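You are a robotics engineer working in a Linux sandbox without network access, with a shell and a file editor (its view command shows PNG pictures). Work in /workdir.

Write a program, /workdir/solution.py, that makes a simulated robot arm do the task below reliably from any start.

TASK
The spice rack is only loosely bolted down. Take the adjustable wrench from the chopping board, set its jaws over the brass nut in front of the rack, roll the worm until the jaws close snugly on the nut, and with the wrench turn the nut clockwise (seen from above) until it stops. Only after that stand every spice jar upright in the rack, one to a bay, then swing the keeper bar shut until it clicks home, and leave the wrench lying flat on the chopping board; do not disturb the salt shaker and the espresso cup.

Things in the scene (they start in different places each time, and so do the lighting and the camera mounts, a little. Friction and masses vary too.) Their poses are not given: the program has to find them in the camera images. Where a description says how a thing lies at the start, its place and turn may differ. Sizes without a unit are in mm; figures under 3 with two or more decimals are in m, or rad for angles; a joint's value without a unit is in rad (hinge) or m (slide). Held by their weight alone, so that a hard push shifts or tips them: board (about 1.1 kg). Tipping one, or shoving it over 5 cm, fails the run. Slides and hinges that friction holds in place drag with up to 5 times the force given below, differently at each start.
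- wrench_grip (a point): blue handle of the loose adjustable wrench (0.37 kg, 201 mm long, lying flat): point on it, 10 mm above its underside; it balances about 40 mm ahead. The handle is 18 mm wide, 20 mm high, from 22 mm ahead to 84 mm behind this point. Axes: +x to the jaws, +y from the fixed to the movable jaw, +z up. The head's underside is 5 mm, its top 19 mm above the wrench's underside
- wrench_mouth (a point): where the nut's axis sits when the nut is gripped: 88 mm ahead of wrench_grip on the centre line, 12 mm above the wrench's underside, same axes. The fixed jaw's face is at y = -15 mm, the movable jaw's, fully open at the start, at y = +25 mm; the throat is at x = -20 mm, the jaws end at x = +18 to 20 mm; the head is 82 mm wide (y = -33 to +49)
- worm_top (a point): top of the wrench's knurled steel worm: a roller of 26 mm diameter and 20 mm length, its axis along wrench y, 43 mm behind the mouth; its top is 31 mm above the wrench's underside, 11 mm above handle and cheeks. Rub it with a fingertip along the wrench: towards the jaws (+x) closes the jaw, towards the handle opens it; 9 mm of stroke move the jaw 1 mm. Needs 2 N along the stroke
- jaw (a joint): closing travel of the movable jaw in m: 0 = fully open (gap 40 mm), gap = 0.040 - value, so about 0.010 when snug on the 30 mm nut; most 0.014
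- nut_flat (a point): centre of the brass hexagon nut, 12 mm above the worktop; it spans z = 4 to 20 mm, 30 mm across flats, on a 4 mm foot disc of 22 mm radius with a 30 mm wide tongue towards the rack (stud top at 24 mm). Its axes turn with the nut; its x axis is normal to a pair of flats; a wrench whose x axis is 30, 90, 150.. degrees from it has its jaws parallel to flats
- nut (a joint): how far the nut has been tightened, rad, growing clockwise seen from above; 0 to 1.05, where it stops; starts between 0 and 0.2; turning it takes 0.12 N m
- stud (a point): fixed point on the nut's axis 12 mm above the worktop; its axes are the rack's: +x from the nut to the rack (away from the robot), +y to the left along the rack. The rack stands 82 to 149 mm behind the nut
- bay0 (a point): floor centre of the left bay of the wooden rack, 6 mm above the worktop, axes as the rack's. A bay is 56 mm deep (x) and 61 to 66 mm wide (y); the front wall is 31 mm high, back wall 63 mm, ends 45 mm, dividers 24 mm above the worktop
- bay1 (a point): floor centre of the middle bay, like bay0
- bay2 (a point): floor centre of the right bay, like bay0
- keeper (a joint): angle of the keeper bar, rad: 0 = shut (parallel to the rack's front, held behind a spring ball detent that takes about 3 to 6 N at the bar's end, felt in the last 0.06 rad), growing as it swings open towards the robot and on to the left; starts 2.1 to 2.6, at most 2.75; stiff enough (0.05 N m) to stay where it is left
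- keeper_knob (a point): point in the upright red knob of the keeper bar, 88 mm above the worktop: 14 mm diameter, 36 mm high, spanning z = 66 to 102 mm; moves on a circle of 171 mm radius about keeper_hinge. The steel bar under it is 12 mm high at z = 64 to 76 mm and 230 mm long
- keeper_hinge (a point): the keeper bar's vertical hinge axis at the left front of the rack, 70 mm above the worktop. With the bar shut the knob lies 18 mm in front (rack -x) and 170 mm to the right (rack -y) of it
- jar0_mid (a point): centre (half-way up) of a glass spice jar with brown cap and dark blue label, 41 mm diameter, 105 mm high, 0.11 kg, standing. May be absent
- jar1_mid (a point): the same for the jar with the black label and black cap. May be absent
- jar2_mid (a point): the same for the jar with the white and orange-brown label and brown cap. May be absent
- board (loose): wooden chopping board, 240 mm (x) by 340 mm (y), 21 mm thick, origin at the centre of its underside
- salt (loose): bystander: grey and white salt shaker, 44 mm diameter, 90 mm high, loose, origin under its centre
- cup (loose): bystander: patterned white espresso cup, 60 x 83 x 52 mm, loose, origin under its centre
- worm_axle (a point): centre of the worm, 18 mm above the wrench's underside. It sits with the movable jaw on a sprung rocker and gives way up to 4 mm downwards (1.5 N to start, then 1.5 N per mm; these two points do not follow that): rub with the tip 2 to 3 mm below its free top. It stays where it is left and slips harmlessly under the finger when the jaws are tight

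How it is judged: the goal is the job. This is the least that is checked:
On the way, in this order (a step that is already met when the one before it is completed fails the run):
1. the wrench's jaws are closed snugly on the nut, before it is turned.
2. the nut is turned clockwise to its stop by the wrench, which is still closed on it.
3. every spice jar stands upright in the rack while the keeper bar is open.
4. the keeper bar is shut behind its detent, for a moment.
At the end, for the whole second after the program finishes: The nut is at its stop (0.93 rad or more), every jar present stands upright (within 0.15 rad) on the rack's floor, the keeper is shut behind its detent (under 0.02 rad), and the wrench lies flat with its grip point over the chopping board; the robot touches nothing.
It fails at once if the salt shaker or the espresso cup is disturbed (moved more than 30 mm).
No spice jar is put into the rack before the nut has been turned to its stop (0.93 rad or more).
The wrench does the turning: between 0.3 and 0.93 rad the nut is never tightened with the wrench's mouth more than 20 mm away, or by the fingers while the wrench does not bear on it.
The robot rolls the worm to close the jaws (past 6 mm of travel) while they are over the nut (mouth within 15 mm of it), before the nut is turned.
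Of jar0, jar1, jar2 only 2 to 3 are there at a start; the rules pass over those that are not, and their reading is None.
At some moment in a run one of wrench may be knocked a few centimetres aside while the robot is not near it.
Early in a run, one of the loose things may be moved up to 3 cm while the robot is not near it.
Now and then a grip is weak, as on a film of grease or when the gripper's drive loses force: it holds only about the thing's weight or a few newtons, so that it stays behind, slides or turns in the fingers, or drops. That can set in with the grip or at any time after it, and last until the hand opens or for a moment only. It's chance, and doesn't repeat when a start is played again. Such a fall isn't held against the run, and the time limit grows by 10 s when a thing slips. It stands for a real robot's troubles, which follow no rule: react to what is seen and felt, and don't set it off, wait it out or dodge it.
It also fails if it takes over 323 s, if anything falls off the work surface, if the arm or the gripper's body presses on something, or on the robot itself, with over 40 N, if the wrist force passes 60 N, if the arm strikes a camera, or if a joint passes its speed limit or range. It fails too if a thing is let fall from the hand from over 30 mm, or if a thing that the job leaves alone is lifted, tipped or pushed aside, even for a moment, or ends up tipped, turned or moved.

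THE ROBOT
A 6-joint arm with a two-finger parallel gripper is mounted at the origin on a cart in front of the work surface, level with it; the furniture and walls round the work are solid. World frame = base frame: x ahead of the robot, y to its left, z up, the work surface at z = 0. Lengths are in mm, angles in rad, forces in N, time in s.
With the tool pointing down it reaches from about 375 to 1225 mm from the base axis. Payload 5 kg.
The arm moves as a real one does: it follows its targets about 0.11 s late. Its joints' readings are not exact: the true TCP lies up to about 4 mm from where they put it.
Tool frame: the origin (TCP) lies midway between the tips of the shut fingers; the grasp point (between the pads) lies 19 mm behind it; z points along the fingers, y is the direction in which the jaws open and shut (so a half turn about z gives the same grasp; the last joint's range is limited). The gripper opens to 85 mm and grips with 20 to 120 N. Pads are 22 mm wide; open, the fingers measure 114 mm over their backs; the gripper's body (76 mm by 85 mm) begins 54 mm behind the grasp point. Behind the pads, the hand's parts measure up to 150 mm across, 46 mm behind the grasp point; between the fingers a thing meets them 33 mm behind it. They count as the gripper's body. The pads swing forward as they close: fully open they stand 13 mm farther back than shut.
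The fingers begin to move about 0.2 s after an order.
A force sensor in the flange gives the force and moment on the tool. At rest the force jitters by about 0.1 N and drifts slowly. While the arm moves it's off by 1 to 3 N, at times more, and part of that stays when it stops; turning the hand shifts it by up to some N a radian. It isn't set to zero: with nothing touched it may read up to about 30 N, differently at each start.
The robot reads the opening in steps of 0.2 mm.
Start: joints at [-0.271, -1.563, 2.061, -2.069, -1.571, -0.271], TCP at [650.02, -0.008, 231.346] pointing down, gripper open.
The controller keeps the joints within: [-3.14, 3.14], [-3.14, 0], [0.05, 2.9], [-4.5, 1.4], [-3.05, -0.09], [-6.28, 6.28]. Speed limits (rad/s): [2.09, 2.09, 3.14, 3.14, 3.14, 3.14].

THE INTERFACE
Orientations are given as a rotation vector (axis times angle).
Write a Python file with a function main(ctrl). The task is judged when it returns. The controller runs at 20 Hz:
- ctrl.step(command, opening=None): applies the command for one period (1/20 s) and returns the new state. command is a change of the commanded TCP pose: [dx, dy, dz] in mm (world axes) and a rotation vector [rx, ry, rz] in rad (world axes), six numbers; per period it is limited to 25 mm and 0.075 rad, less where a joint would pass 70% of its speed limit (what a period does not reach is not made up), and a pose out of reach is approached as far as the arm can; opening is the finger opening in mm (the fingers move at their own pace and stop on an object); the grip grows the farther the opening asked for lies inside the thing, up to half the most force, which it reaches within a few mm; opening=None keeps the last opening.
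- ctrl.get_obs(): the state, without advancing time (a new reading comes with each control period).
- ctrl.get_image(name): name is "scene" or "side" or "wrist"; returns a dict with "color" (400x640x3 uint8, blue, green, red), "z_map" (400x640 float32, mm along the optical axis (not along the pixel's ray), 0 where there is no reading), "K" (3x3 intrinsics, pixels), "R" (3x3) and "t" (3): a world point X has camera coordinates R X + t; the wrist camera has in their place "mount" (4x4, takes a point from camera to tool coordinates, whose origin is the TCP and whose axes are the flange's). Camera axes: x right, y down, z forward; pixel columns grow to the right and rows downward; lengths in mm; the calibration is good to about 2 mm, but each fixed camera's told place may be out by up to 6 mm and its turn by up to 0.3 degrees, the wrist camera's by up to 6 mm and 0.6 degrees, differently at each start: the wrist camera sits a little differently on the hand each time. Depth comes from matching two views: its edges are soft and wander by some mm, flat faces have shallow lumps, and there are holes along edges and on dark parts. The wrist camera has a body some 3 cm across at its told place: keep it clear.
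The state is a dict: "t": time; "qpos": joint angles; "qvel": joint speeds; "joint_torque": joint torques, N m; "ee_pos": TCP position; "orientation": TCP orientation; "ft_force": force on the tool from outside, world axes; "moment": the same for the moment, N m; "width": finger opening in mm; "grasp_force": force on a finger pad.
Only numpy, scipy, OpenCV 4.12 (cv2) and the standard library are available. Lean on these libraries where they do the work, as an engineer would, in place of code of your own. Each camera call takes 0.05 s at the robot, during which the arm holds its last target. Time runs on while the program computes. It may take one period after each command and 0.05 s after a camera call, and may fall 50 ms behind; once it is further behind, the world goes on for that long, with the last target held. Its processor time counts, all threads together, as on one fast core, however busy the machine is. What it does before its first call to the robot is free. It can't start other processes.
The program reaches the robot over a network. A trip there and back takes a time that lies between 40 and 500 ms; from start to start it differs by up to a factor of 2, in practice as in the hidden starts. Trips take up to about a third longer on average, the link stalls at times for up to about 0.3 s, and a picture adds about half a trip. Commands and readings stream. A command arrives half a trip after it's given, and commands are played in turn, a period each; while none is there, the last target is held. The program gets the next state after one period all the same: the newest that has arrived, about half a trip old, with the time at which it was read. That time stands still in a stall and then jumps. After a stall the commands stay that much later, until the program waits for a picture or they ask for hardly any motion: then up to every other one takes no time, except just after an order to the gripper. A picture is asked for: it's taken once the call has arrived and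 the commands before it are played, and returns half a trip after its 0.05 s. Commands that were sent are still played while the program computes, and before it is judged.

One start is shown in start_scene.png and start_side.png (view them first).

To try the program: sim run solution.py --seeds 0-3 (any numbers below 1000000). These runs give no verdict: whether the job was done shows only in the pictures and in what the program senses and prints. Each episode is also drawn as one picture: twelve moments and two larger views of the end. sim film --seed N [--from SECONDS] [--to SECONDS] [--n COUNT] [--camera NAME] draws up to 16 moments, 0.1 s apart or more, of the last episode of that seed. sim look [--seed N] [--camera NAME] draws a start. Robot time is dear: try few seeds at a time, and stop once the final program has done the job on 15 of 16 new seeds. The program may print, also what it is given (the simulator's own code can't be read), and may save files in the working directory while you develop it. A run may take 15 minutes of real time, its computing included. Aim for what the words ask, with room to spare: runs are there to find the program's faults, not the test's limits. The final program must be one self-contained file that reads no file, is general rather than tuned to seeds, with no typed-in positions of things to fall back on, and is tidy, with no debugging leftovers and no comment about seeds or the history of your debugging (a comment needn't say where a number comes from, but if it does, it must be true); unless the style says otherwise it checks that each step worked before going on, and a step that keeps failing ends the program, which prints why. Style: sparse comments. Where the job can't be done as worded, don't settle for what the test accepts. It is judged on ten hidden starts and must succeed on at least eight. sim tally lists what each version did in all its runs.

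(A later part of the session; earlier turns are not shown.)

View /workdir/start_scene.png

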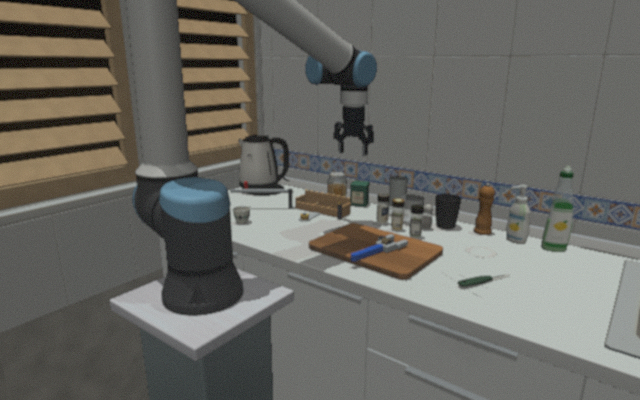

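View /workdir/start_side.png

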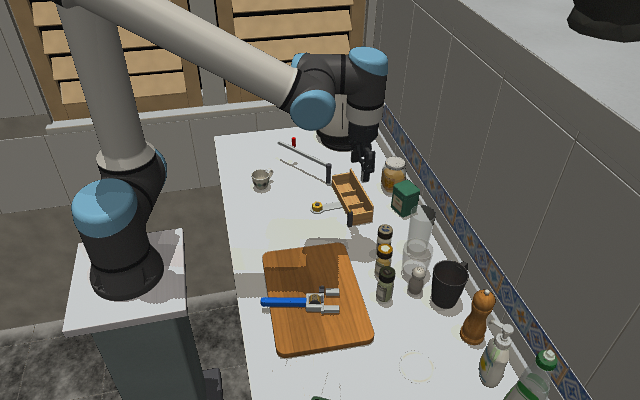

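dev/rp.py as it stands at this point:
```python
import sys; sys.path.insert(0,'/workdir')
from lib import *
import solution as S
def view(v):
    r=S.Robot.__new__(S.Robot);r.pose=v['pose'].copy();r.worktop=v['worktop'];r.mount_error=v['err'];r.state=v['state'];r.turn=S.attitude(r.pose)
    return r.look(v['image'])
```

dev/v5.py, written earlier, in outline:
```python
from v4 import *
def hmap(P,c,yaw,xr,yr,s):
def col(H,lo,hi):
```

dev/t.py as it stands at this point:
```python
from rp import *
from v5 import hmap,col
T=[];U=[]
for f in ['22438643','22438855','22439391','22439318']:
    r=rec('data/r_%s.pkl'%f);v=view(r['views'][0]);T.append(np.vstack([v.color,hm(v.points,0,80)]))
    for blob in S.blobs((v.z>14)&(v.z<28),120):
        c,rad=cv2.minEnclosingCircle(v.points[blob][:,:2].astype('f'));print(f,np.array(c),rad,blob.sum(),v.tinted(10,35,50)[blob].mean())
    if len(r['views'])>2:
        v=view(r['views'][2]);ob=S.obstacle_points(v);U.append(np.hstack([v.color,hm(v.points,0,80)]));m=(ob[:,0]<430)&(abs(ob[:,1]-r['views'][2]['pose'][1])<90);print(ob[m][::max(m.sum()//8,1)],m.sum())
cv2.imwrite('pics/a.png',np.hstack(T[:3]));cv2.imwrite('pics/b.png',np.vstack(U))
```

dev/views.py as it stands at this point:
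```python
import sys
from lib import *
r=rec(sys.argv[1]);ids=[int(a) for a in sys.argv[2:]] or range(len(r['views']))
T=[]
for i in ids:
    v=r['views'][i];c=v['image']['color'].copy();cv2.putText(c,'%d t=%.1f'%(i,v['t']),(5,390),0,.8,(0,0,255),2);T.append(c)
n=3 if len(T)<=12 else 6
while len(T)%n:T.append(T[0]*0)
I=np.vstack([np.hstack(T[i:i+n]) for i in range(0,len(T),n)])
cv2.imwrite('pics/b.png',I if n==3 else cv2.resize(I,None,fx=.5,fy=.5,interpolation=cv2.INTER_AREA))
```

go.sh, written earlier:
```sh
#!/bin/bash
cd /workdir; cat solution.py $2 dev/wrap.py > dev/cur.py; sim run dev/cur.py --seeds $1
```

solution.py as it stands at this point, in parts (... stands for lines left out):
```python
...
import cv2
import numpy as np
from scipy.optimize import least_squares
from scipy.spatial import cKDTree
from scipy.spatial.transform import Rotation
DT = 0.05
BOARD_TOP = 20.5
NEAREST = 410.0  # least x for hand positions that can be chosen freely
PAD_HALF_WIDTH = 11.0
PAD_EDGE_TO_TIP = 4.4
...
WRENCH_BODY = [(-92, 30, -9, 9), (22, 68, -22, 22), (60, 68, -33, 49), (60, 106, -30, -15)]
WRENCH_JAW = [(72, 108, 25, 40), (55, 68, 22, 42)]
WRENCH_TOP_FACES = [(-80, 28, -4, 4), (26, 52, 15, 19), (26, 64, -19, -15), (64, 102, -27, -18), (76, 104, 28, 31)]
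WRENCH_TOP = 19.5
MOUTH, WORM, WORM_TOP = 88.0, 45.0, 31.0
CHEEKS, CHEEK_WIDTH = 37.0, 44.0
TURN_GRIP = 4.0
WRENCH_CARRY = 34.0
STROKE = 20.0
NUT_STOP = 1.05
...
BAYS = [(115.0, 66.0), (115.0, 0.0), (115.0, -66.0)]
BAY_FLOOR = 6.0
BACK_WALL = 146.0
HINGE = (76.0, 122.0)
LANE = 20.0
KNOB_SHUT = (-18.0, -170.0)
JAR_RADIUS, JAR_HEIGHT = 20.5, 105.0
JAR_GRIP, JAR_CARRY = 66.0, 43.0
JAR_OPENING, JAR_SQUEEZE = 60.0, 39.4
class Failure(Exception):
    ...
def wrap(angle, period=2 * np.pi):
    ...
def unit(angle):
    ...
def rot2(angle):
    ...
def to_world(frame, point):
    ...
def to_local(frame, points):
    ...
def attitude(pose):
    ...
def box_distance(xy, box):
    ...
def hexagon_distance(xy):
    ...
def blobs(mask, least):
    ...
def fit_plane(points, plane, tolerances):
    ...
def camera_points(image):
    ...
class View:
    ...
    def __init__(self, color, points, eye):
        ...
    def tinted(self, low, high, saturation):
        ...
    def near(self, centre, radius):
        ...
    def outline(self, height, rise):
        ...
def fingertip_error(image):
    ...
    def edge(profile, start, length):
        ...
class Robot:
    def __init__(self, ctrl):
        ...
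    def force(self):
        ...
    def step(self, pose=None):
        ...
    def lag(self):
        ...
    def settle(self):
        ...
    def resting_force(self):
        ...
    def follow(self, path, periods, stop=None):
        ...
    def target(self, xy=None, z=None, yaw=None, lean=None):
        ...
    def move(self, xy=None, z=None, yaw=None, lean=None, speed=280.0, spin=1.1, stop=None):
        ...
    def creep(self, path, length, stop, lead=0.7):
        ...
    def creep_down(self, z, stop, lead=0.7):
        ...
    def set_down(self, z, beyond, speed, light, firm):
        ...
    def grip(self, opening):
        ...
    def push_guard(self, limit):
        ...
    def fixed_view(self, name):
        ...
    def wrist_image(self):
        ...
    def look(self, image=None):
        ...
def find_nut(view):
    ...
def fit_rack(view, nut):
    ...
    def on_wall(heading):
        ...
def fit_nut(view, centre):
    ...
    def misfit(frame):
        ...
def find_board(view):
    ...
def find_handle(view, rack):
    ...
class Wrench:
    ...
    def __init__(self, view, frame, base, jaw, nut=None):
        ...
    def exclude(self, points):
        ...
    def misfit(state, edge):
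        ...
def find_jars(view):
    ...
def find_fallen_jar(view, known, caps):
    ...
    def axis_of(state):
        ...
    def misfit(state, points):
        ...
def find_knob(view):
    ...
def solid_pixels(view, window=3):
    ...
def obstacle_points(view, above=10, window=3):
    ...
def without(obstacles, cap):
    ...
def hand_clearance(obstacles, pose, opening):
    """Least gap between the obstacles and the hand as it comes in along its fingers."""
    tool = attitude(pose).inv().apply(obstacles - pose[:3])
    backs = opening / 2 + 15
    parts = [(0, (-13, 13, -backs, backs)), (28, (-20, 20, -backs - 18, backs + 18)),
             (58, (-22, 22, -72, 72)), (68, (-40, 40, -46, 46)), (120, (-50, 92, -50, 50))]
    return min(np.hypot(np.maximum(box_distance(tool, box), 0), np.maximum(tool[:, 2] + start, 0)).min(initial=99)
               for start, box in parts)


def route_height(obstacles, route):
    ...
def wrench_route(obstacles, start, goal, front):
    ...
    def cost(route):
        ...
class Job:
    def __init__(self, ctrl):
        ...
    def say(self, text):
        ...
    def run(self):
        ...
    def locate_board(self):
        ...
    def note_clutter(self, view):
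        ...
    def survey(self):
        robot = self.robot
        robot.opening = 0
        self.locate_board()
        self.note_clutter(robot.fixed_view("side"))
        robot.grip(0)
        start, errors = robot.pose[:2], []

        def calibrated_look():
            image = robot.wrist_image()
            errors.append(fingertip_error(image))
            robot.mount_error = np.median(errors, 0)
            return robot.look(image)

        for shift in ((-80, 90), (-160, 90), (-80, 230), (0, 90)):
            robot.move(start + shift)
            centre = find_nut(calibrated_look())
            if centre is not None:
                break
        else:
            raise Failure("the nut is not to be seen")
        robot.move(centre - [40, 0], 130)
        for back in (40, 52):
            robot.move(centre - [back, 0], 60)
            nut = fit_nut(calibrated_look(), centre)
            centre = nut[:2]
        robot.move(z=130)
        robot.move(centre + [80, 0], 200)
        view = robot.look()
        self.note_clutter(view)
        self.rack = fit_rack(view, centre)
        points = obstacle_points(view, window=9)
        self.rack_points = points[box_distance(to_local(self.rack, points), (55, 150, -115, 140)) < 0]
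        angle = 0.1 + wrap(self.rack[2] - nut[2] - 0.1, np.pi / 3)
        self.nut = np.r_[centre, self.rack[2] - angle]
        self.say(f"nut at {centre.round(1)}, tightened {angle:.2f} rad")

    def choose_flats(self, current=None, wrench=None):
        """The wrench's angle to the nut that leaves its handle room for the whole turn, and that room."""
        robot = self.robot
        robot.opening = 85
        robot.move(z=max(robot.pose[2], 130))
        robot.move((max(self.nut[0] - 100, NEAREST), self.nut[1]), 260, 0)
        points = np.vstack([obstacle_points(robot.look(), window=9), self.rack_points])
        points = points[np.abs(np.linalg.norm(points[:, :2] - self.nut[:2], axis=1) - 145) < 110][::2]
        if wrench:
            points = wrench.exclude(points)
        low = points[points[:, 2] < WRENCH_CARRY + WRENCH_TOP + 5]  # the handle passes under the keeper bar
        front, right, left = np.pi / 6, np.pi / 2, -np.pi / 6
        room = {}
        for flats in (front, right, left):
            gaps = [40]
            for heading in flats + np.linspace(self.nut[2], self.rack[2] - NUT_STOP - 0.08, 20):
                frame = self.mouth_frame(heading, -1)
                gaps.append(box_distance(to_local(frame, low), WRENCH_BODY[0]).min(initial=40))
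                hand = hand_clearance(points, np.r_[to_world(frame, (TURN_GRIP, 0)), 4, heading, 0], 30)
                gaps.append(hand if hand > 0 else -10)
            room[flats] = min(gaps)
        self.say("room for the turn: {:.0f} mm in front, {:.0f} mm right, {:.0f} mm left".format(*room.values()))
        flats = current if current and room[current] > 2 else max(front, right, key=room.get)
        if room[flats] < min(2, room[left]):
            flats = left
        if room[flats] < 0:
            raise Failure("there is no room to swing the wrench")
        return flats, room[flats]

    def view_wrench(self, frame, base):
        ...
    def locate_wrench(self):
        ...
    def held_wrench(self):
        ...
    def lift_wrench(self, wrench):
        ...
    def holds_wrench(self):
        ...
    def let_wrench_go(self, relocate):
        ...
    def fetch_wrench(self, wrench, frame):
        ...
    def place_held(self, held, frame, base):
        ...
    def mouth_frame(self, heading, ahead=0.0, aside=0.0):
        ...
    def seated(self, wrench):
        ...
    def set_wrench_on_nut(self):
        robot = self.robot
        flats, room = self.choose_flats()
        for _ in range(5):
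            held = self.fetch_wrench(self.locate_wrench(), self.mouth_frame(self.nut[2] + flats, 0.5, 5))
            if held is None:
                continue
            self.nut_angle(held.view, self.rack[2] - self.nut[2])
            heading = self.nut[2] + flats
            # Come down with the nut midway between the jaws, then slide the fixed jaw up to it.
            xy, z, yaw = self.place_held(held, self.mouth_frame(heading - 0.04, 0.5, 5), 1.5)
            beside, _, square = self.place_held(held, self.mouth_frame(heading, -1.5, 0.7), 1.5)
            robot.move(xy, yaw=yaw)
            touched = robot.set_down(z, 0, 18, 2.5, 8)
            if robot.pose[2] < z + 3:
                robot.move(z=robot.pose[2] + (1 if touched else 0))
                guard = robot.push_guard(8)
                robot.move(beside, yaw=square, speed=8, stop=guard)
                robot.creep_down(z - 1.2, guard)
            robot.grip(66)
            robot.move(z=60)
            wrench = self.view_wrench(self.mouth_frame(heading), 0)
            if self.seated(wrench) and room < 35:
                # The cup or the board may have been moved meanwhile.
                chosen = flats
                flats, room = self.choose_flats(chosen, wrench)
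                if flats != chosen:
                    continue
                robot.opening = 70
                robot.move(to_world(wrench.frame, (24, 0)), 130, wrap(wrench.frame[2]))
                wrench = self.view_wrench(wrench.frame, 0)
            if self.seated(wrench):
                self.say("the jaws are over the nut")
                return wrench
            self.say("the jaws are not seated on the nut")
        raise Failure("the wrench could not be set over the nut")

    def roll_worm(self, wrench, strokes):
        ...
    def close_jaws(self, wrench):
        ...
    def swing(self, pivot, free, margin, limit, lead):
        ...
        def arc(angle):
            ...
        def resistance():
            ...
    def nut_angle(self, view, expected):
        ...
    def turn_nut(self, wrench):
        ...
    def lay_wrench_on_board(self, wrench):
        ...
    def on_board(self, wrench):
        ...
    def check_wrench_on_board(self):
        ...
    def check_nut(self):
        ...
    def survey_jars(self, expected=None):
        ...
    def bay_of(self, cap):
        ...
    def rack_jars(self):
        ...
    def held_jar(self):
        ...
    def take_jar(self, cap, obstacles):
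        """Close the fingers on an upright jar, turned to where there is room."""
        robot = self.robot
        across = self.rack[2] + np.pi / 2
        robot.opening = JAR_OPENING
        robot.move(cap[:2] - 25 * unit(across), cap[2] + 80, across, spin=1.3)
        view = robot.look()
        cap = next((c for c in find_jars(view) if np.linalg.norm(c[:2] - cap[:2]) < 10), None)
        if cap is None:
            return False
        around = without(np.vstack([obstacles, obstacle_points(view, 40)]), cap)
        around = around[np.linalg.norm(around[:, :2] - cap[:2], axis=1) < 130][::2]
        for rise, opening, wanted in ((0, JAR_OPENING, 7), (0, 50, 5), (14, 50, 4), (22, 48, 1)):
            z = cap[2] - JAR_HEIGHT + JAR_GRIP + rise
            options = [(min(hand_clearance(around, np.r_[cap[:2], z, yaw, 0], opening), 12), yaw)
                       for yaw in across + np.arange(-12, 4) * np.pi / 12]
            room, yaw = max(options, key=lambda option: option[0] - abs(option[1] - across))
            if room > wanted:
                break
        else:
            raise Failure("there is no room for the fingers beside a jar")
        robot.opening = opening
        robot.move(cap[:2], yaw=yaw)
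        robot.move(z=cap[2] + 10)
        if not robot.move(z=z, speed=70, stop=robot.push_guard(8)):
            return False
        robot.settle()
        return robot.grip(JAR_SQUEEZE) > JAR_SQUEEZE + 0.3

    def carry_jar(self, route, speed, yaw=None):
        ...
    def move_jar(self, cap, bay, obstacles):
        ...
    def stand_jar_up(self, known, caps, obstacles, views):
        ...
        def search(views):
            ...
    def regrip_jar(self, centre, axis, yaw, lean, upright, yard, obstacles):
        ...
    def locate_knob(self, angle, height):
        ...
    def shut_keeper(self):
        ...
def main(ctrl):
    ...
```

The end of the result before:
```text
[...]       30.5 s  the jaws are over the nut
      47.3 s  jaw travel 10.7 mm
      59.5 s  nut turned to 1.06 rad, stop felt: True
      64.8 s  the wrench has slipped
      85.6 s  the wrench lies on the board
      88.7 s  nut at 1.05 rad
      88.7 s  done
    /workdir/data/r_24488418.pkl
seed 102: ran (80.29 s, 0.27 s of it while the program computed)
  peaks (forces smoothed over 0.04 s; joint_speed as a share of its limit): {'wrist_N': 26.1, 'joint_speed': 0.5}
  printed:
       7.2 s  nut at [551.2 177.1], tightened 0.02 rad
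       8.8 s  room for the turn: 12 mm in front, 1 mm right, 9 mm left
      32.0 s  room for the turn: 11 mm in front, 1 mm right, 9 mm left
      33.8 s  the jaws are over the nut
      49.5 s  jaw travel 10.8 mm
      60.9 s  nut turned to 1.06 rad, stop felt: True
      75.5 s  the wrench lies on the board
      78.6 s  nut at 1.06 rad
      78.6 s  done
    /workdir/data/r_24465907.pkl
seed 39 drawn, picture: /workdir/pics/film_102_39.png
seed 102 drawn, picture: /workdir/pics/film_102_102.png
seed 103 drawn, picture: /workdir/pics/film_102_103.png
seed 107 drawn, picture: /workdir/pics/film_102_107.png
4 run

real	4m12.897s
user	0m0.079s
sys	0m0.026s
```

```bash
cd /workdir; cat > dev/t.py <<'E'
from rp import *
from v5 import hmap,col
T=[]
for f,ids in (('24397983',(3,-1)),('24488418',(3,4))):
    r=rec('data/r_%s.pkl'%f);print([round(v['t'],1) for v in r['views']])
    v=view(r['views'][3]);rack=S.fit_rack(v,S.fit_nut(view(r['views'][2]),S.find_nut(v) if S.find_nut(v) is not None else S.find_nut(view(r['views'][0])))[:2]);print(rack)
    for i in ids:
        ob=S.obstacle_points(view(r['views'][i]),window=9)
        T.append(cv2.resize(col(hmap(ob,rack[:2],rack[2],(-220,160),(-220,220),.5),0,110),None,fx=4,fy=4,interpolation=0))
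cv2.imwrite('pics/a.png',np.vstack([np.hstack(T[:2]),np.hstack(T[2:])]))
E
python3 dev/t.py; python3 dev/views.py data/r_24397983.pkl 5 6 7 8 9 10 11 12 13
```

View /workdir/pics/a.png

View /workdir/pics/b.png

```text
[2.2, 4.0, 4.6, 6.6, 8.2, 11.0, 11.8, 15.7, 23.0, 23.9, 28.5, 34.2, 43.3, 45.2]
[577.03  73.36   0.07]
[2.6, 4.8, 5.5, 7.4, 9.1, 11.7, 12.6, 17.2, 21.1, 30.5, 47.3, 59.5, 64.8, 70.1, 71.2, 76.0, 80.7, 85.6, 88.7]
[514.76 132.97   0.05]
```

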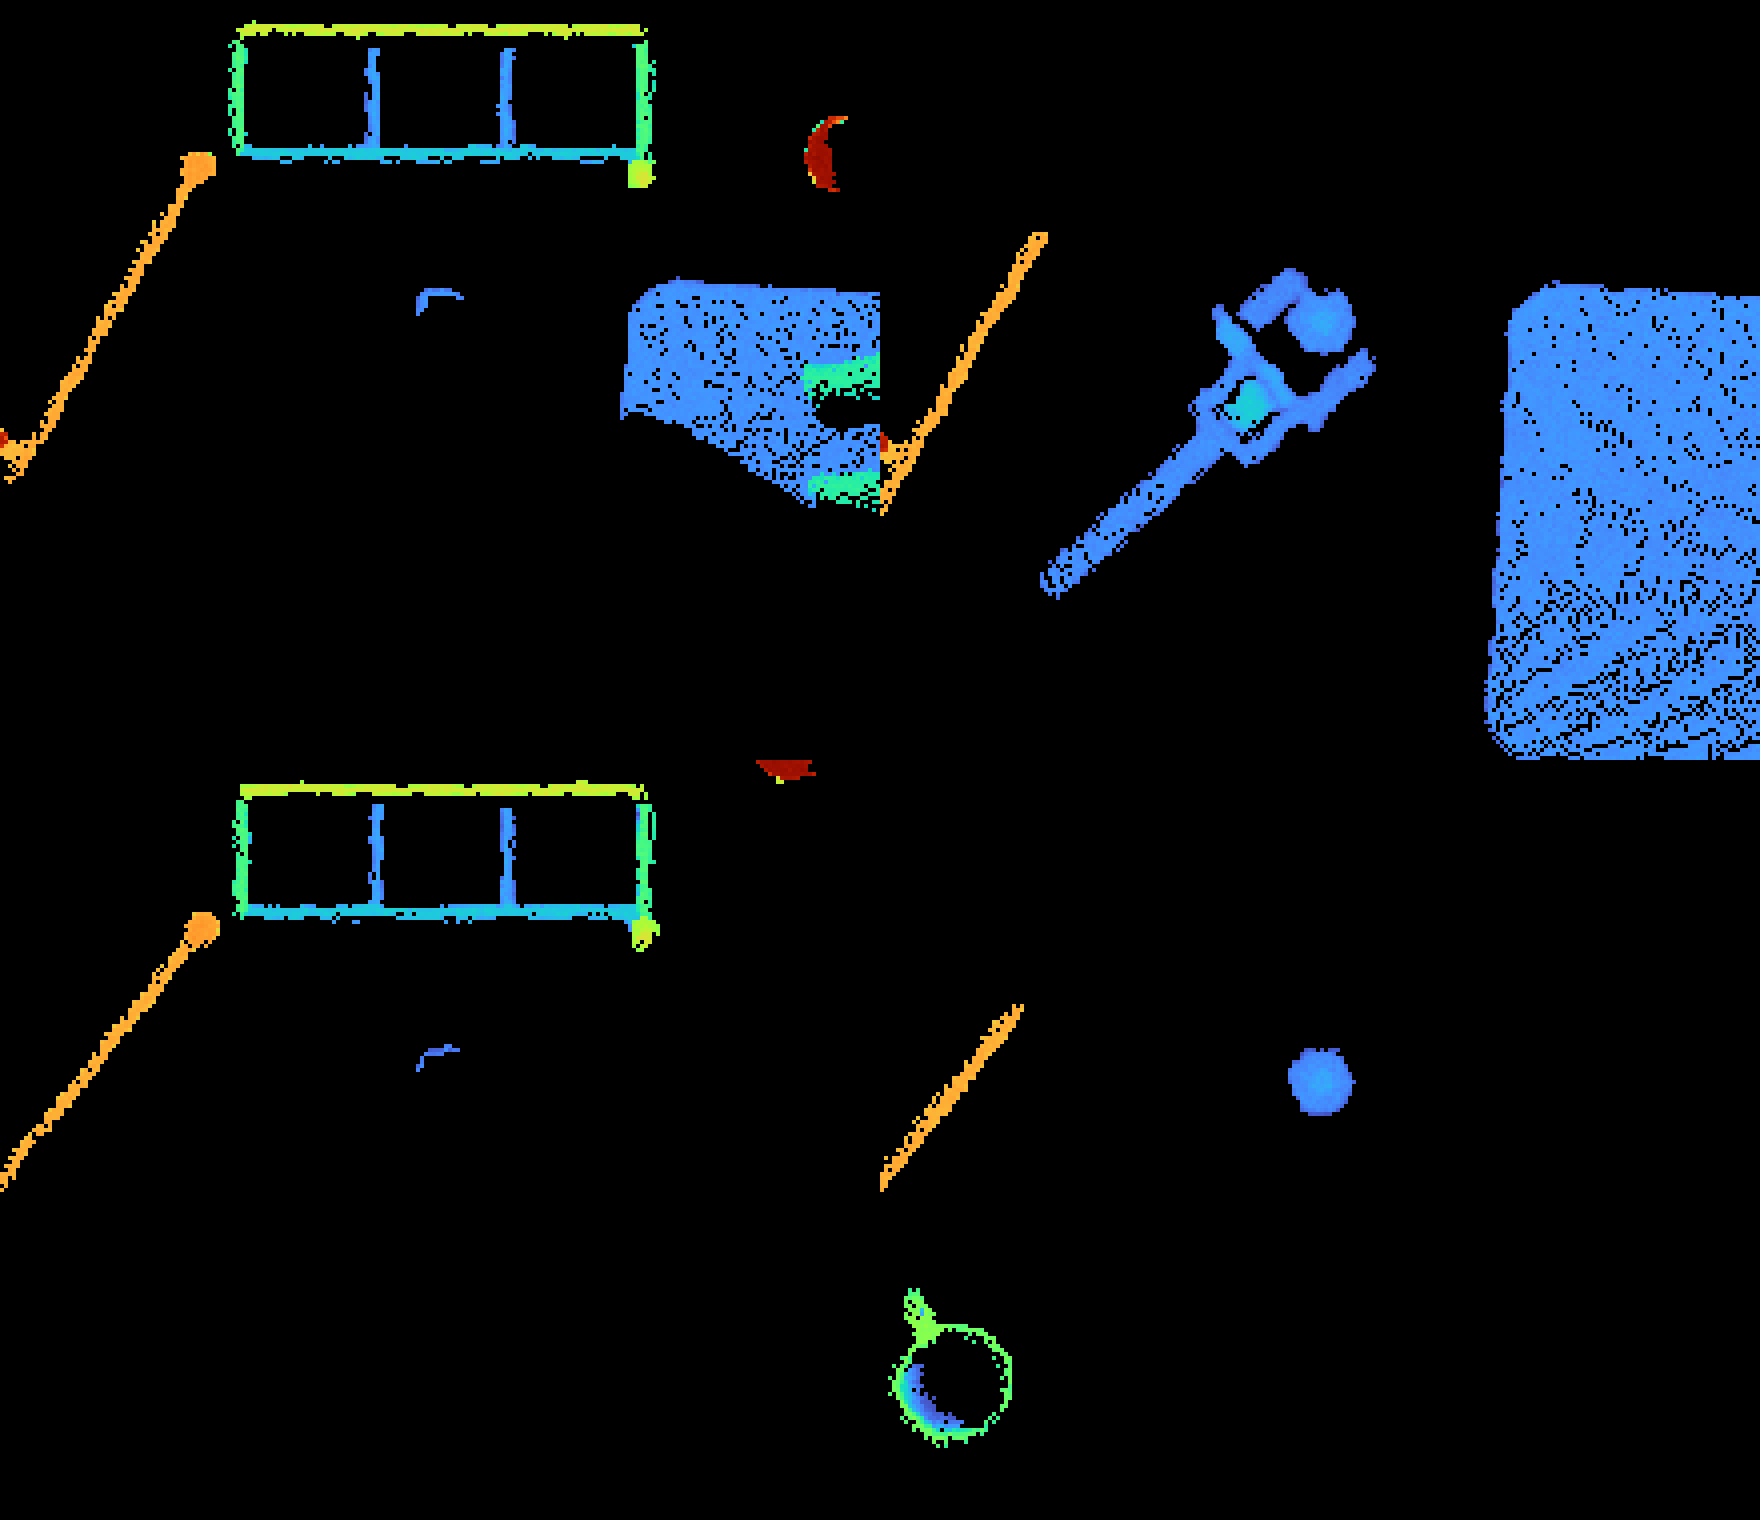

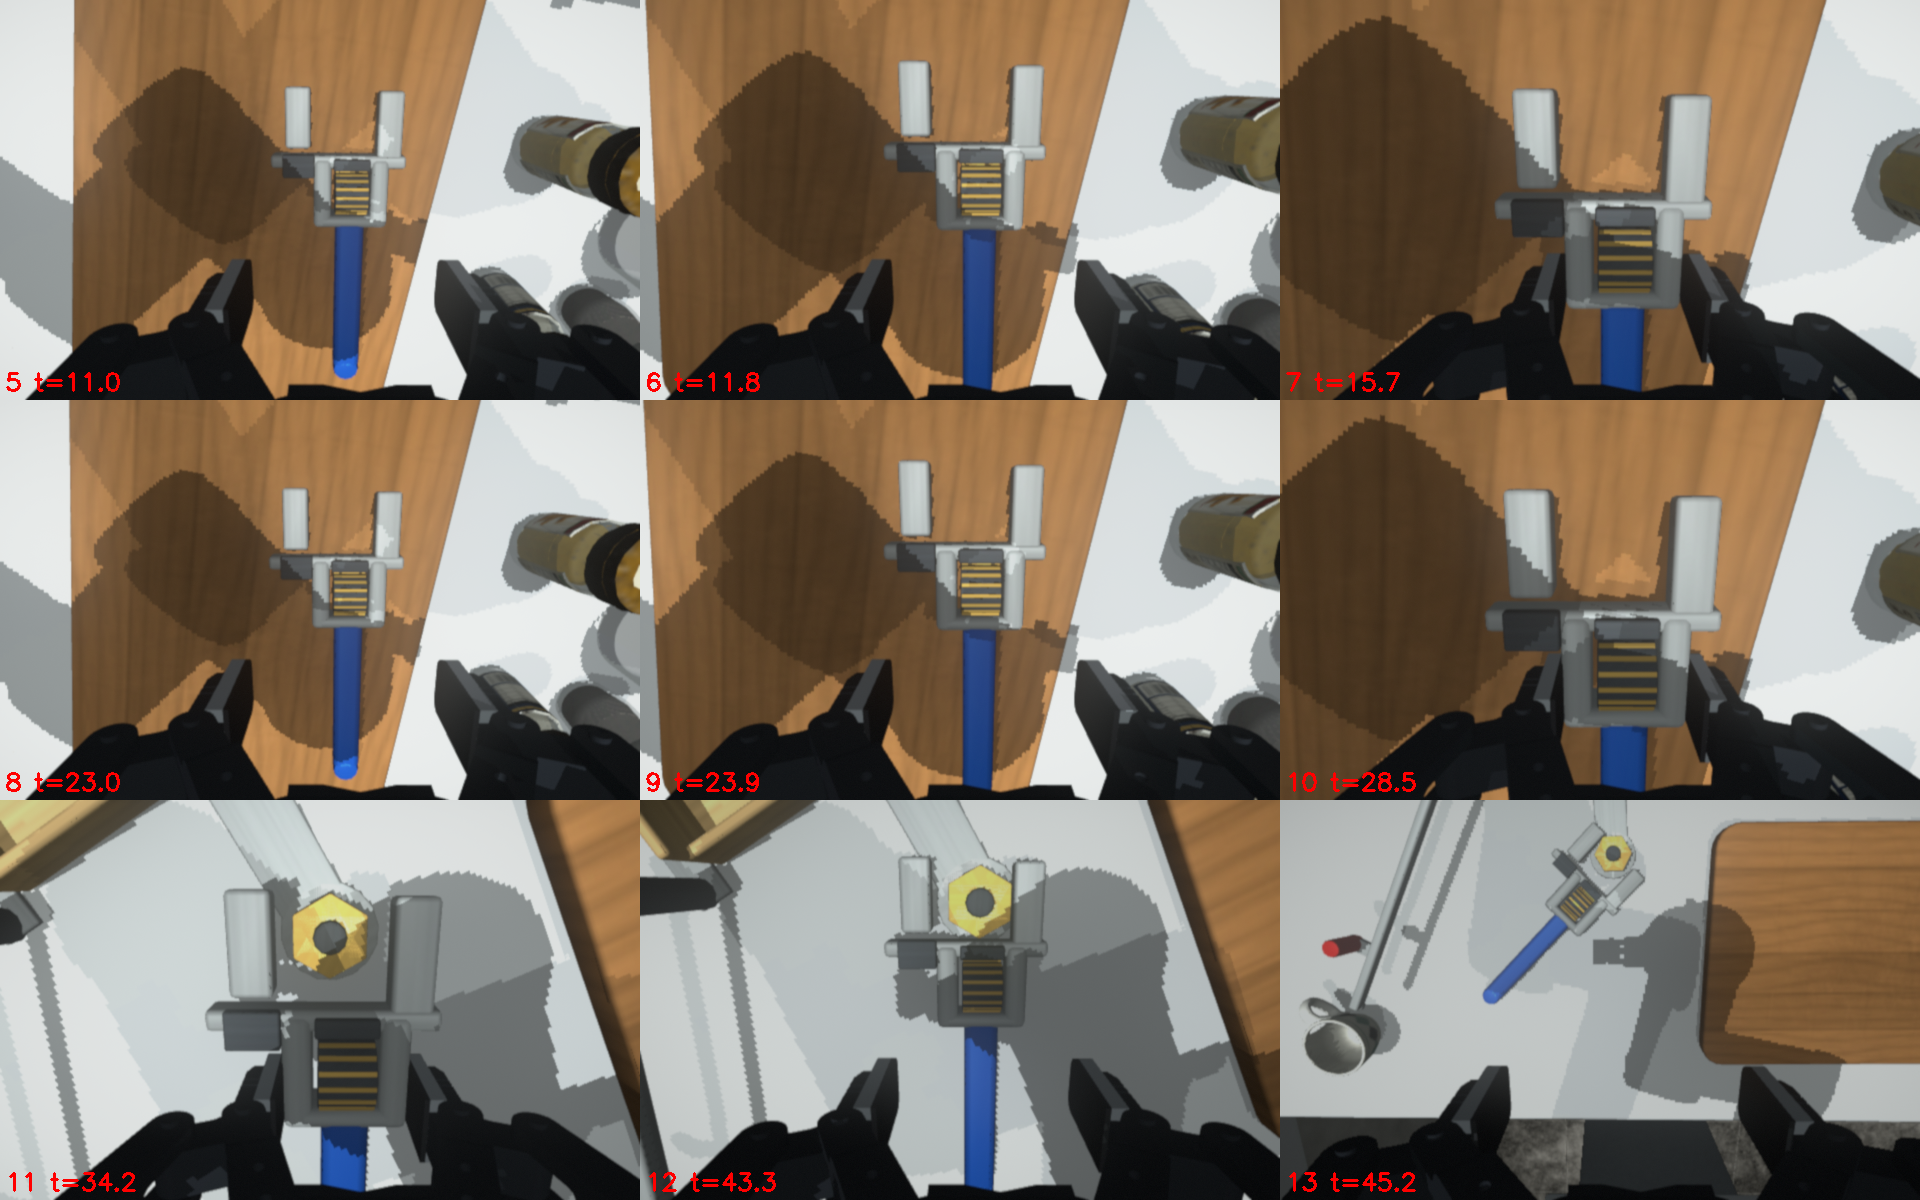

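```bash
cd /workdir; python3 - <<'E'
s=open('solution.py').read()
def rep(a,b):
    global s
    assert s.count(a)==1,(s.count(a),a);s=s.replace(a,b)
rep("    backs = opening / 2 + 15\n","    backs, knuckles = opening / 2 + 15, 56 + 0.23 * opening\n")
rep("(58, (-22, 22, -72, 72))","(60, (-22, 22, -knuckles, knuckles))")
rep("def choose_flats(self, current=None, wrench=None):","def choose_flats(self, current=None):")
rep("self.choose_flats(chosen, wrench)","self.choose_flats(chosen)")
rep('''        points = np.vstack([obstacle_points(robot.look(), window=9), self.rack_points])
''','''        view = robot.look()
        points = np.vstack([obstacle_points(view, window=9), self.rack_points])
''')
rep('''        if wrench:
            points = wrench.exclude(points)
''','''        rough = find_handle(view, self.rack)
        wrench = rough and Wrench(view, *rough, self.jaw, self.nut)
        if wrench and wrench.found:
            points = wrench.exclude(points)
''')
rep('''                hand = hand_clearance(points, np.r_[to_world(frame, (TURN_GRIP, 0)), 4, heading, 0], 30)
                gaps.append(hand if hand > 0 else -10)
''','''                if hand_clearance(points, np.r_[to_world(frame, (TURN_GRIP, 0)), 4, heading, 0], 30) < 1:
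                    gaps.append(-10)
''')
rep('''                if flats != chosen:
                    continue
''','''                if flats != chosen:
                    self.say("the wrench has to take other flats")
                    continue
''')
open('solution.py','w').write(s)
E
cat > dev/t.py <<'E'
from rp import *
for f,ids in (('24397983',(4,-1)),('24488418',(4,)),('24465933',(4,10)),('24465907',(4,10))):
    r=rec('data/r_%s.pkl'%f);V=r['views']
    v=view(V[3]);nut=S.fit_nut(view(V[2]),S.find_nut(view(V[0])));rack=S.fit_rack(v,nut[:2])
    for i in ids:
        class R:
            pose=np.zeros(5);state={'t':V[i]['t']}
            def move(s,*a,**k):pass
            def look(s):return view(V[i])
        j=S.Job.__new__(S.Job);j.robot=R();j.rack=rack;j.jaw=0;j.nut=np.r_[nut[:2],rack[2]-.1-S.wrap(rack[2]-nut[2]-.1,np.pi/3)]
        p=S.obstacle_points(v,window=9);j.rack_points=p[S.box_distance(S.to_local(rack,p),(55,150,-115,140))<0]
        print(f,j.choose_flats())
E
python3 dev/t.py && time dev/go.sh 103,49 dev/x_part.py | grep -v '^ *W '
```

```text
   8.2 s  room for the turn: -5 mm in front, -10 mm right, 40 mm left
24397983 (-0.5235987755982988, 40)
  45.2 s  room for the turn: -5 mm in front, -10 mm right, 40 mm left
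24397983 (-0.5235987755982988, 40)
   9.1 s  room for the turn: 40 mm in front, 40 mm right, 30 mm left
24488418 (0.5235987755982988, 40)
   8.4 s  room for the turn: -3 mm in front, 7 mm right, -9 mm left
24465933 (1.5707963267948966, np.float64(6.669149094381422))
  33.9 s  room for the turn: 1 mm in front, 9 mm right, -9 mm left
24465933 (1.5707963267948966, np.float64(9.259493534302502))
   8.8 s  room for the turn: 12 mm in front, 5 mm right, 12 mm left
24465907 (0.5235987755982988, np.float64(11.641536114147996))
  32.0 s  room for the turn: 11 mm in front, 5 mm right, 11 mm left
24465907 (0.5235987755982988, np.float64(11.369267617620576))
seed 103: ran (55.9 s, 0.07 s of it while the program computed)
  peaks (forces smoothed over 0.04 s; joint_speed as a share of its limit): {'wrist_N': 15.29, 'joint_speed': 0.44}
  printed:
       6.5 s  nut at [576.9  73.3], tightened 0.01 rad
       8.2 s  room for the turn: -6 mm in front, -10 mm right, 40 mm left
      30.8 s  the jaws are over the nut
      45.8 s  jaw travel 10.6 mm
      54.5 s  stopped: the arm does not reach its target
    /workdir/data/r_24690611.pkl
seed 49: ran (53.99 s, 0.31 s of it while the program computed)
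  peaks (forces smoothed over 0.04 s; joint_speed as a share of its limit): {'wrist_N': 19.3, 'joint_speed': 0.29}
  printed:
       6.8 s  nut at [572.4  49.4], tightened 0.14 rad
       8.4 s  room for the turn: 0 mm in front, -10 mm right, 40 mm left
      28.9 s  the jaws are over the nut
      44.2 s  jaw travel 11.0 mm
      52.5 s  stopped: the arm does not reach its target
    /workdir/data/r_24673805.pkl
seed 49 drawn, picture: /workdir/pics/film_104_49.png
seed 103 drawn, picture: /workdir/pics/film_104_103.png
2 run

real	2m32.899s
user	0m0.052s
sys	0m0.025s
```

```bash
cd /workdir; python3 - <<'E'
import pickle,numpy as np
np.set_printoptions(precision=2,suppress=True,linewidth=200)
L=np.array(pickle.load(open('data/r_24690611.pkl','rb'))['log']);print(L[-110::5]);print(np.array(pickle.load(open('data/r_24690611.pkl','rb'))['views'][-1]['state']['qpos']))
E
sim film --seed 103 --from 48 --to 54 --n 6 --camera side
```

```text
[[ 49.   504.97 110.5    4.    -0.47   0.   504.97 110.51   4.     2.6   -1.02  15.21  19.54   0.    19.5 ]
 [ 49.26 504.97 110.5    4.    -0.47   0.   504.97 110.5    4.     2.4   -1.14  15.27  19.54   0.    19.5 ]
 [ 49.52 506.08 112.58   4.03  -0.5    0.   504.98 110.54   4.     2.47  -0.81  15.21  19.54   0.    19.5 ]
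 [ 49.77 509.64 118.39   4.11  -0.59   0.   506.3  112.88   4.    -0.16  -7.12  15.95  19.54   3.01  19.5 ]
 [ 50.02 513.81 124.08   4.2   -0.67   0.   509.19 117.74   4.02   0.53  -6.31  15.43  19.54   2.8   19.5 ]
 [ 50.26 518.47 129.37   4.29  -0.76   0.   511.95 121.73   4.04  -0.45  -6.1   15.29  19.54   2.75  19.5 ]
 [ 50.51 523.57 134.24   4.37  -0.85   0.   516.32 127.18   4.06  -0.65  -5.06  14.41  19.54   2.66  19.5 ]
 [ 50.77 529.08 138.65   4.46  -0.93   0.   521.33 132.41   4.09  -0.66  -5.13  13.89  19.54   2.6   19.5 ]
 [ 51.   534.95 142.56   4.55  -1.02   0.   526.21 136.72   4.11  -1.87  -4.93  14.09  19.54   2.59  19.5 ]
 [ 51.27 541.14 145.95   4.64  -1.11   0.   532.22 141.15   4.14  -3.15  -5.27  12.87  19.54   2.6   19.5 ]
 [ 51.52 547.59 148.78   4.72  -1.2    0.   538.2  144.77   4.17  -3.13  -3.26  13.32  19.54   2.63  19.5 ]
 [ 51.77 554.28 151.05   4.81  -1.28   0.   544.48 147.86   4.2   -3.57  -2.29  14.05  19.54   2.66  19.5 ]
 [ 52.02 561.13 152.72   4.9   -1.37   0.   551.01 150.4    4.25  -4.83  -1.04  12.88  19.54   2.7   19.5 ]
 [ 52.27 567.87 153.76   4.98  -1.45   0.   557.74 152.36   4.3   -5.31   0.16  12.91  19.54   2.74  19.5 ]
 [ 52.52 570.21 153.99   5.01  -1.48   0.   564.61 153.73   4.37  -4.86   2.37  13.2   19.54   2.79  19.5 ]
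 [ 52.77 570.21 153.99   5.01  -1.48   0.   568.87 154.28   4.42  -4.83   3.34  12.81  19.54   2.77  19.5 ]
 [ 53.02 570.21 153.99   5.01  -1.48   0.   569.18 154.31   4.42  -4.77   2.71  12.69  19.54   2.76  19.5 ]
 [ 53.27 570.21 153.99   5.01  -1.48   0.   569.18 154.31   4.42  -4.9    2.95  12.69  19.54   2.76  19.5 ]
 [ 53.52 570.21 153.99   5.01  -1.48   0.   569.18 154.31   4.42  -4.62   2.74  12.76  19.54   2.76  19.5 ]
 [ 53.77 570.21 153.99   5.01  -1.48   0.   569.18 154.31   4.42  -4.87   2.91  12.68  19.54   2.76  19.5 ]
 [ 54.02 570.21 153.99   5.01  -1.48   0.   569.18 154.31   4.42  -4.67   2.97  12.62  19.54   2.76  19.5 ]
 [ 54.27 570.21 153.99   5.01  -1.48   0.   569.18 154.31   4.42  -4.59   2.9   12.6   19.54   2.76  19.5 ]]
[-0.14 -1.56  2.42 -2.43 -1.57  0.32]
picture: /workdir/pics/part_6_103.png
```

```bash
cd /workdir; python3 - <<'E'
import pickle,numpy as np
np.set_printoptions(precision=2,suppress=True,linewidth=200)
for f,t0,t1 in (('24673805',46.5,52.5),('24465907',52,62),('24465933',54,63.5)):
    L=np.array(pickle.load(open('data/r_%s.pkl'%f,'rb'))['log']);L=L[(L[:,0]>t0)&(L[:,0]<t1)][::8]
    print(f);print(np.c_[L[:,0],L[:,3:5],L[:,1:4]-L[:,6:9],L[:,9:12]-L[0,9:12],L[:,12:14]])
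E
```

View /workdir/pics/part_6_103.png

```text
24673805
[[46.51  4.   -0.63  0.05  0.   -3.46  0.    0.    0.   29.97  0.  ]
 [46.9   4.   -0.63  0.01  0.    0.01 -0.27  0.3   0.26 29.97  0.  ]
 [47.3   4.   -0.63  0.01  0.    0.   -0.12  0.37  0.09 19.54  0.  ]
 [47.71  4.   -0.63  0.01  0.    0.01  0.07  0.43  0.27 19.54  0.  ]
 [48.1   4.08 -0.71  3.33  4.07  0.09 -2.02 -3.21  2.3  19.54  2.02]
 [48.5   4.22 -0.85  4.97  4.66  0.2  -4.07 -6.66  2.6  19.54  3.65]
 [48.9   4.36 -0.99  5.68  3.93  0.31 -5.49 -4.93  1.04 19.54  3.46]
 [49.29  4.49 -1.13  6.52  3.22  0.42 -5.37 -3.18  0.11 19.54  3.31]
 [49.7   4.63 -1.27  6.82  2.22  0.51 -6.21 -2.2  -0.84 19.54  3.25]
 [50.1   4.77 -1.4   7.2   1.26  0.6  -6.39 -0.15 -0.68 19.54  3.22]
 [50.5   4.88 -1.51  5.13  0.18  0.64 -6.37  2.57 -1.54 19.54  3.25]
 [50.9   4.89 -1.52  1.05 -0.18  0.6  -6.06  3.24 -1.53 19.54  3.22]
 [51.28  4.89 -1.52  1.04 -0.18  0.6  -5.91  3.23 -1.5  19.54  3.22]
 [51.7   4.89 -1.52  1.04 -0.18  0.6  -6.09  3.23 -1.42 19.54  3.22]
 [52.11  4.89 -1.52  1.04 -0.18  0.6  -6.05  3.22 -1.3  19.54  3.22]]
24465907
[[ 52.04   4.     0.47   0.06   0.    -0.04   0.     0.     0.    29.97   0.  ]
 [ 52.44   4.     0.47   0.    -0.     0.     0.18   0.08   0.23  20.65   0.  ]
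 [ 52.84   4.     0.47   0.     0.     0.     0.15   0.17   0.34  19.54   0.  ]
 [ 53.24   4.04   0.42  -1.41   2.97   0.04   0.14   0.04   0.34  19.54   0.  ]
 [ 53.64   4.18   0.28  -2.22   6.28   0.02   3.22  -2.71  -2.53  19.54   1.97]
 [ 54.04   4.32   0.14  -1.36   6.58   0.04   2.33  -3.85  -3.62  19.54   1.9 ]
 [ 54.43   4.46   0.    -0.46   7.09   0.06   2.85  -3.38  -2.46  19.54   1.88]
 [ 54.84   4.6   -0.14   0.55   6.85   0.09   3.13  -3.99  -3.13  19.54   1.86]
 [ 55.24   4.74  -0.28   1.53   6.71   0.13   0.92  -4.05  -3.68  19.54   1.85]
 [ 55.64   4.88  -0.42   2.51   6.44   0.18   1.11  -4.25  -3.02  19.54   1.86]
 [ 56.04   4.99  -0.53   2.23   4.06   0.2    0.82  -3.42  -3.51  19.54   1.84]
 [ 56.44   4.99  -0.53   0.22   0.25   0.17   0.29  -3.65  -3.2   19.54   1.81]
 [ 56.83   4.99  -0.53   0.21   0.23   0.17   0.15  -3.77  -3.42  19.54   1.81]
 [ 57.23   5.01  -0.54   0.86   1.32   0.19   0.71  -3.78  -3.41  19.54   1.81]
 [ 57.63   5.03  -0.56   0.7    0.99   0.2    1.21  -3.33  -3.6   19.54   1.82]
 [ 58.02   5.05  -0.58   0.79   1.08   0.21  -0.08  -3.66  -3.66  19.54   1.82]
 [ 58.43   5.07  -0.6    0.78   1.01   0.21   0.14  -4.12  -3.65  19.54   1.82]
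 [ 58.84   5.08  -0.62   0.78   0.97   0.26  -0.86  -6.49  -3.11  19.54   2.98]
 [ 59.22   5.1   -0.63   0.64   0.68   0.33  -1.95  -7.21  -2.34  19.54   3.87]
 [ 59.64   5.11  -0.61   0.24   0.14   0.25  -0.71  -3.9   -2.45  19.54   2.04]
 [ 60.03   5.11  -0.61   0.     0.     0.     0.12   0.61  -0.22  29.97   0.  ]
 [ 60.42  60.    -0.61   8.32  -5.69  32.73  -0.27   0.38  -0.29  29.97   0.  ]
 [ 60.83  70.    -0.61   0.11  -0.42   0.39   0.57   0.76  -0.11  51.95   0.  ]
 [ 61.68  42.07  -0.58   6.77  -5.61 -19.28   0.04   1.36   1.16  69.93   0.  ]]
24465933
[[ 54.04   4.     1.43   0.08  -0.    -1.16   0.     0.     0.    29.97   0.  ]
 [ 54.42   4.     1.43   0.     0.     0.     0.19  -0.01   0.54  29.97   0.  ]
 [ 54.83   4.     1.43   0.    -0.     0.     0.35  -0.06   0.37  19.54   0.  ]
 [ 55.24   4.     1.43  -0.23   0.03   0.01   0.24   0.21   0.54  19.54   0.  ]
 [ 55.65   4.11   1.32  -6.04   1.29  -0.12   4.76  -0.34  -2.29  19.54   2.17]
 [ 56.05   4.25   1.18  -5.99   2.11  -0.11   5.29  -0.15  -2.48  19.54   2.14]
 [ 56.44   4.39   1.04  -5.87   3.01  -0.11   4.97  -0.87  -2.34  19.54   2.15]
 [ 56.85   4.53   0.9   -5.21   3.62  -0.1    4.21  -1.73  -2.44  19.54   2.15]
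 [ 57.24   4.67   0.77  -4.85   4.43  -0.1    5.06  -1.94  -2.72  19.54   2.15]
 [ 57.65   4.8    0.63  -4.05   4.84  -0.1    4.96  -1.84  -1.57  19.54   2.13]
 [ 58.03   4.91   0.52  -2.51   3.68  -0.12   5.    -2.83  -2.48  19.54   2.1 ]
 [ 58.43   4.92   0.51  -0.37   0.17  -0.17   4.99  -2.56  -2.65  19.54   2.06]
 [ 58.83   4.92   0.51  -0.37   0.16  -0.17   5.03  -2.64  -2.61  19.54   2.05]
 [ 59.25   4.93   0.5   -0.8    0.92  -0.16   4.92  -2.81  -2.32  19.54   2.09]
 [ 59.65   4.95   0.48  -0.74   0.87  -0.16   4.91  -3.19  -2.42  19.54   2.06]
 [ 60.04   4.97   0.46  -0.78   0.99  -0.16   4.98  -3.06  -2.2   19.54   2.07]
 [ 60.44   4.99   0.44  -0.76   0.93  -0.18   4.15  -3.78  -2.54  19.54   2.36]
 [ 60.84   5.     0.43  -0.76   0.82  -0.26   5.91  -5.85  -2.74  19.54   3.92]
 [ 61.25   5.02   0.44  -0.26  -0.13  -0.22   4.94  -5.03  -2.24  19.54   3.12]
 [ 61.65   5.02   0.44   0.     0.     0.     1.3    0.1    0.74  29.97   0.  ]
 [ 62.04  50.     0.44   0.42   0.    34.97   1.37  -0.16  -1.38  29.97   0.  ]
 [ 62.45  70.     0.44   1.69   1.14   2.15   2.14   1.15   1.32  41.96   0.  ]
 [ 63.29  46.8    0.47  10.03   3.77 -23.13  -0.03   0.11   1.07  69.93   0.  ]]
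```

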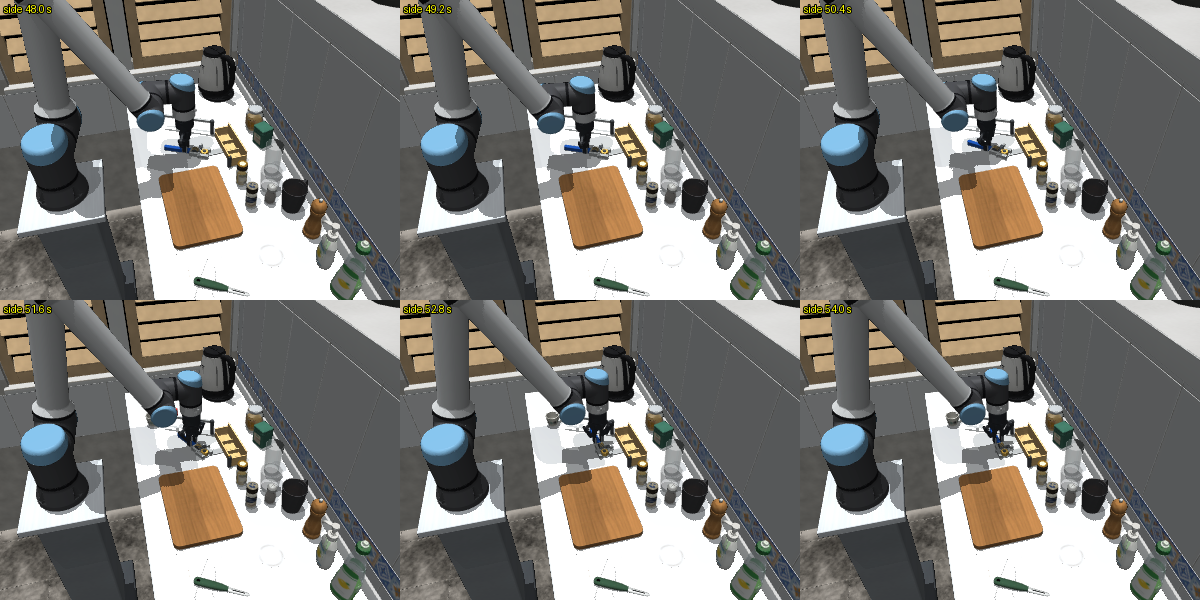

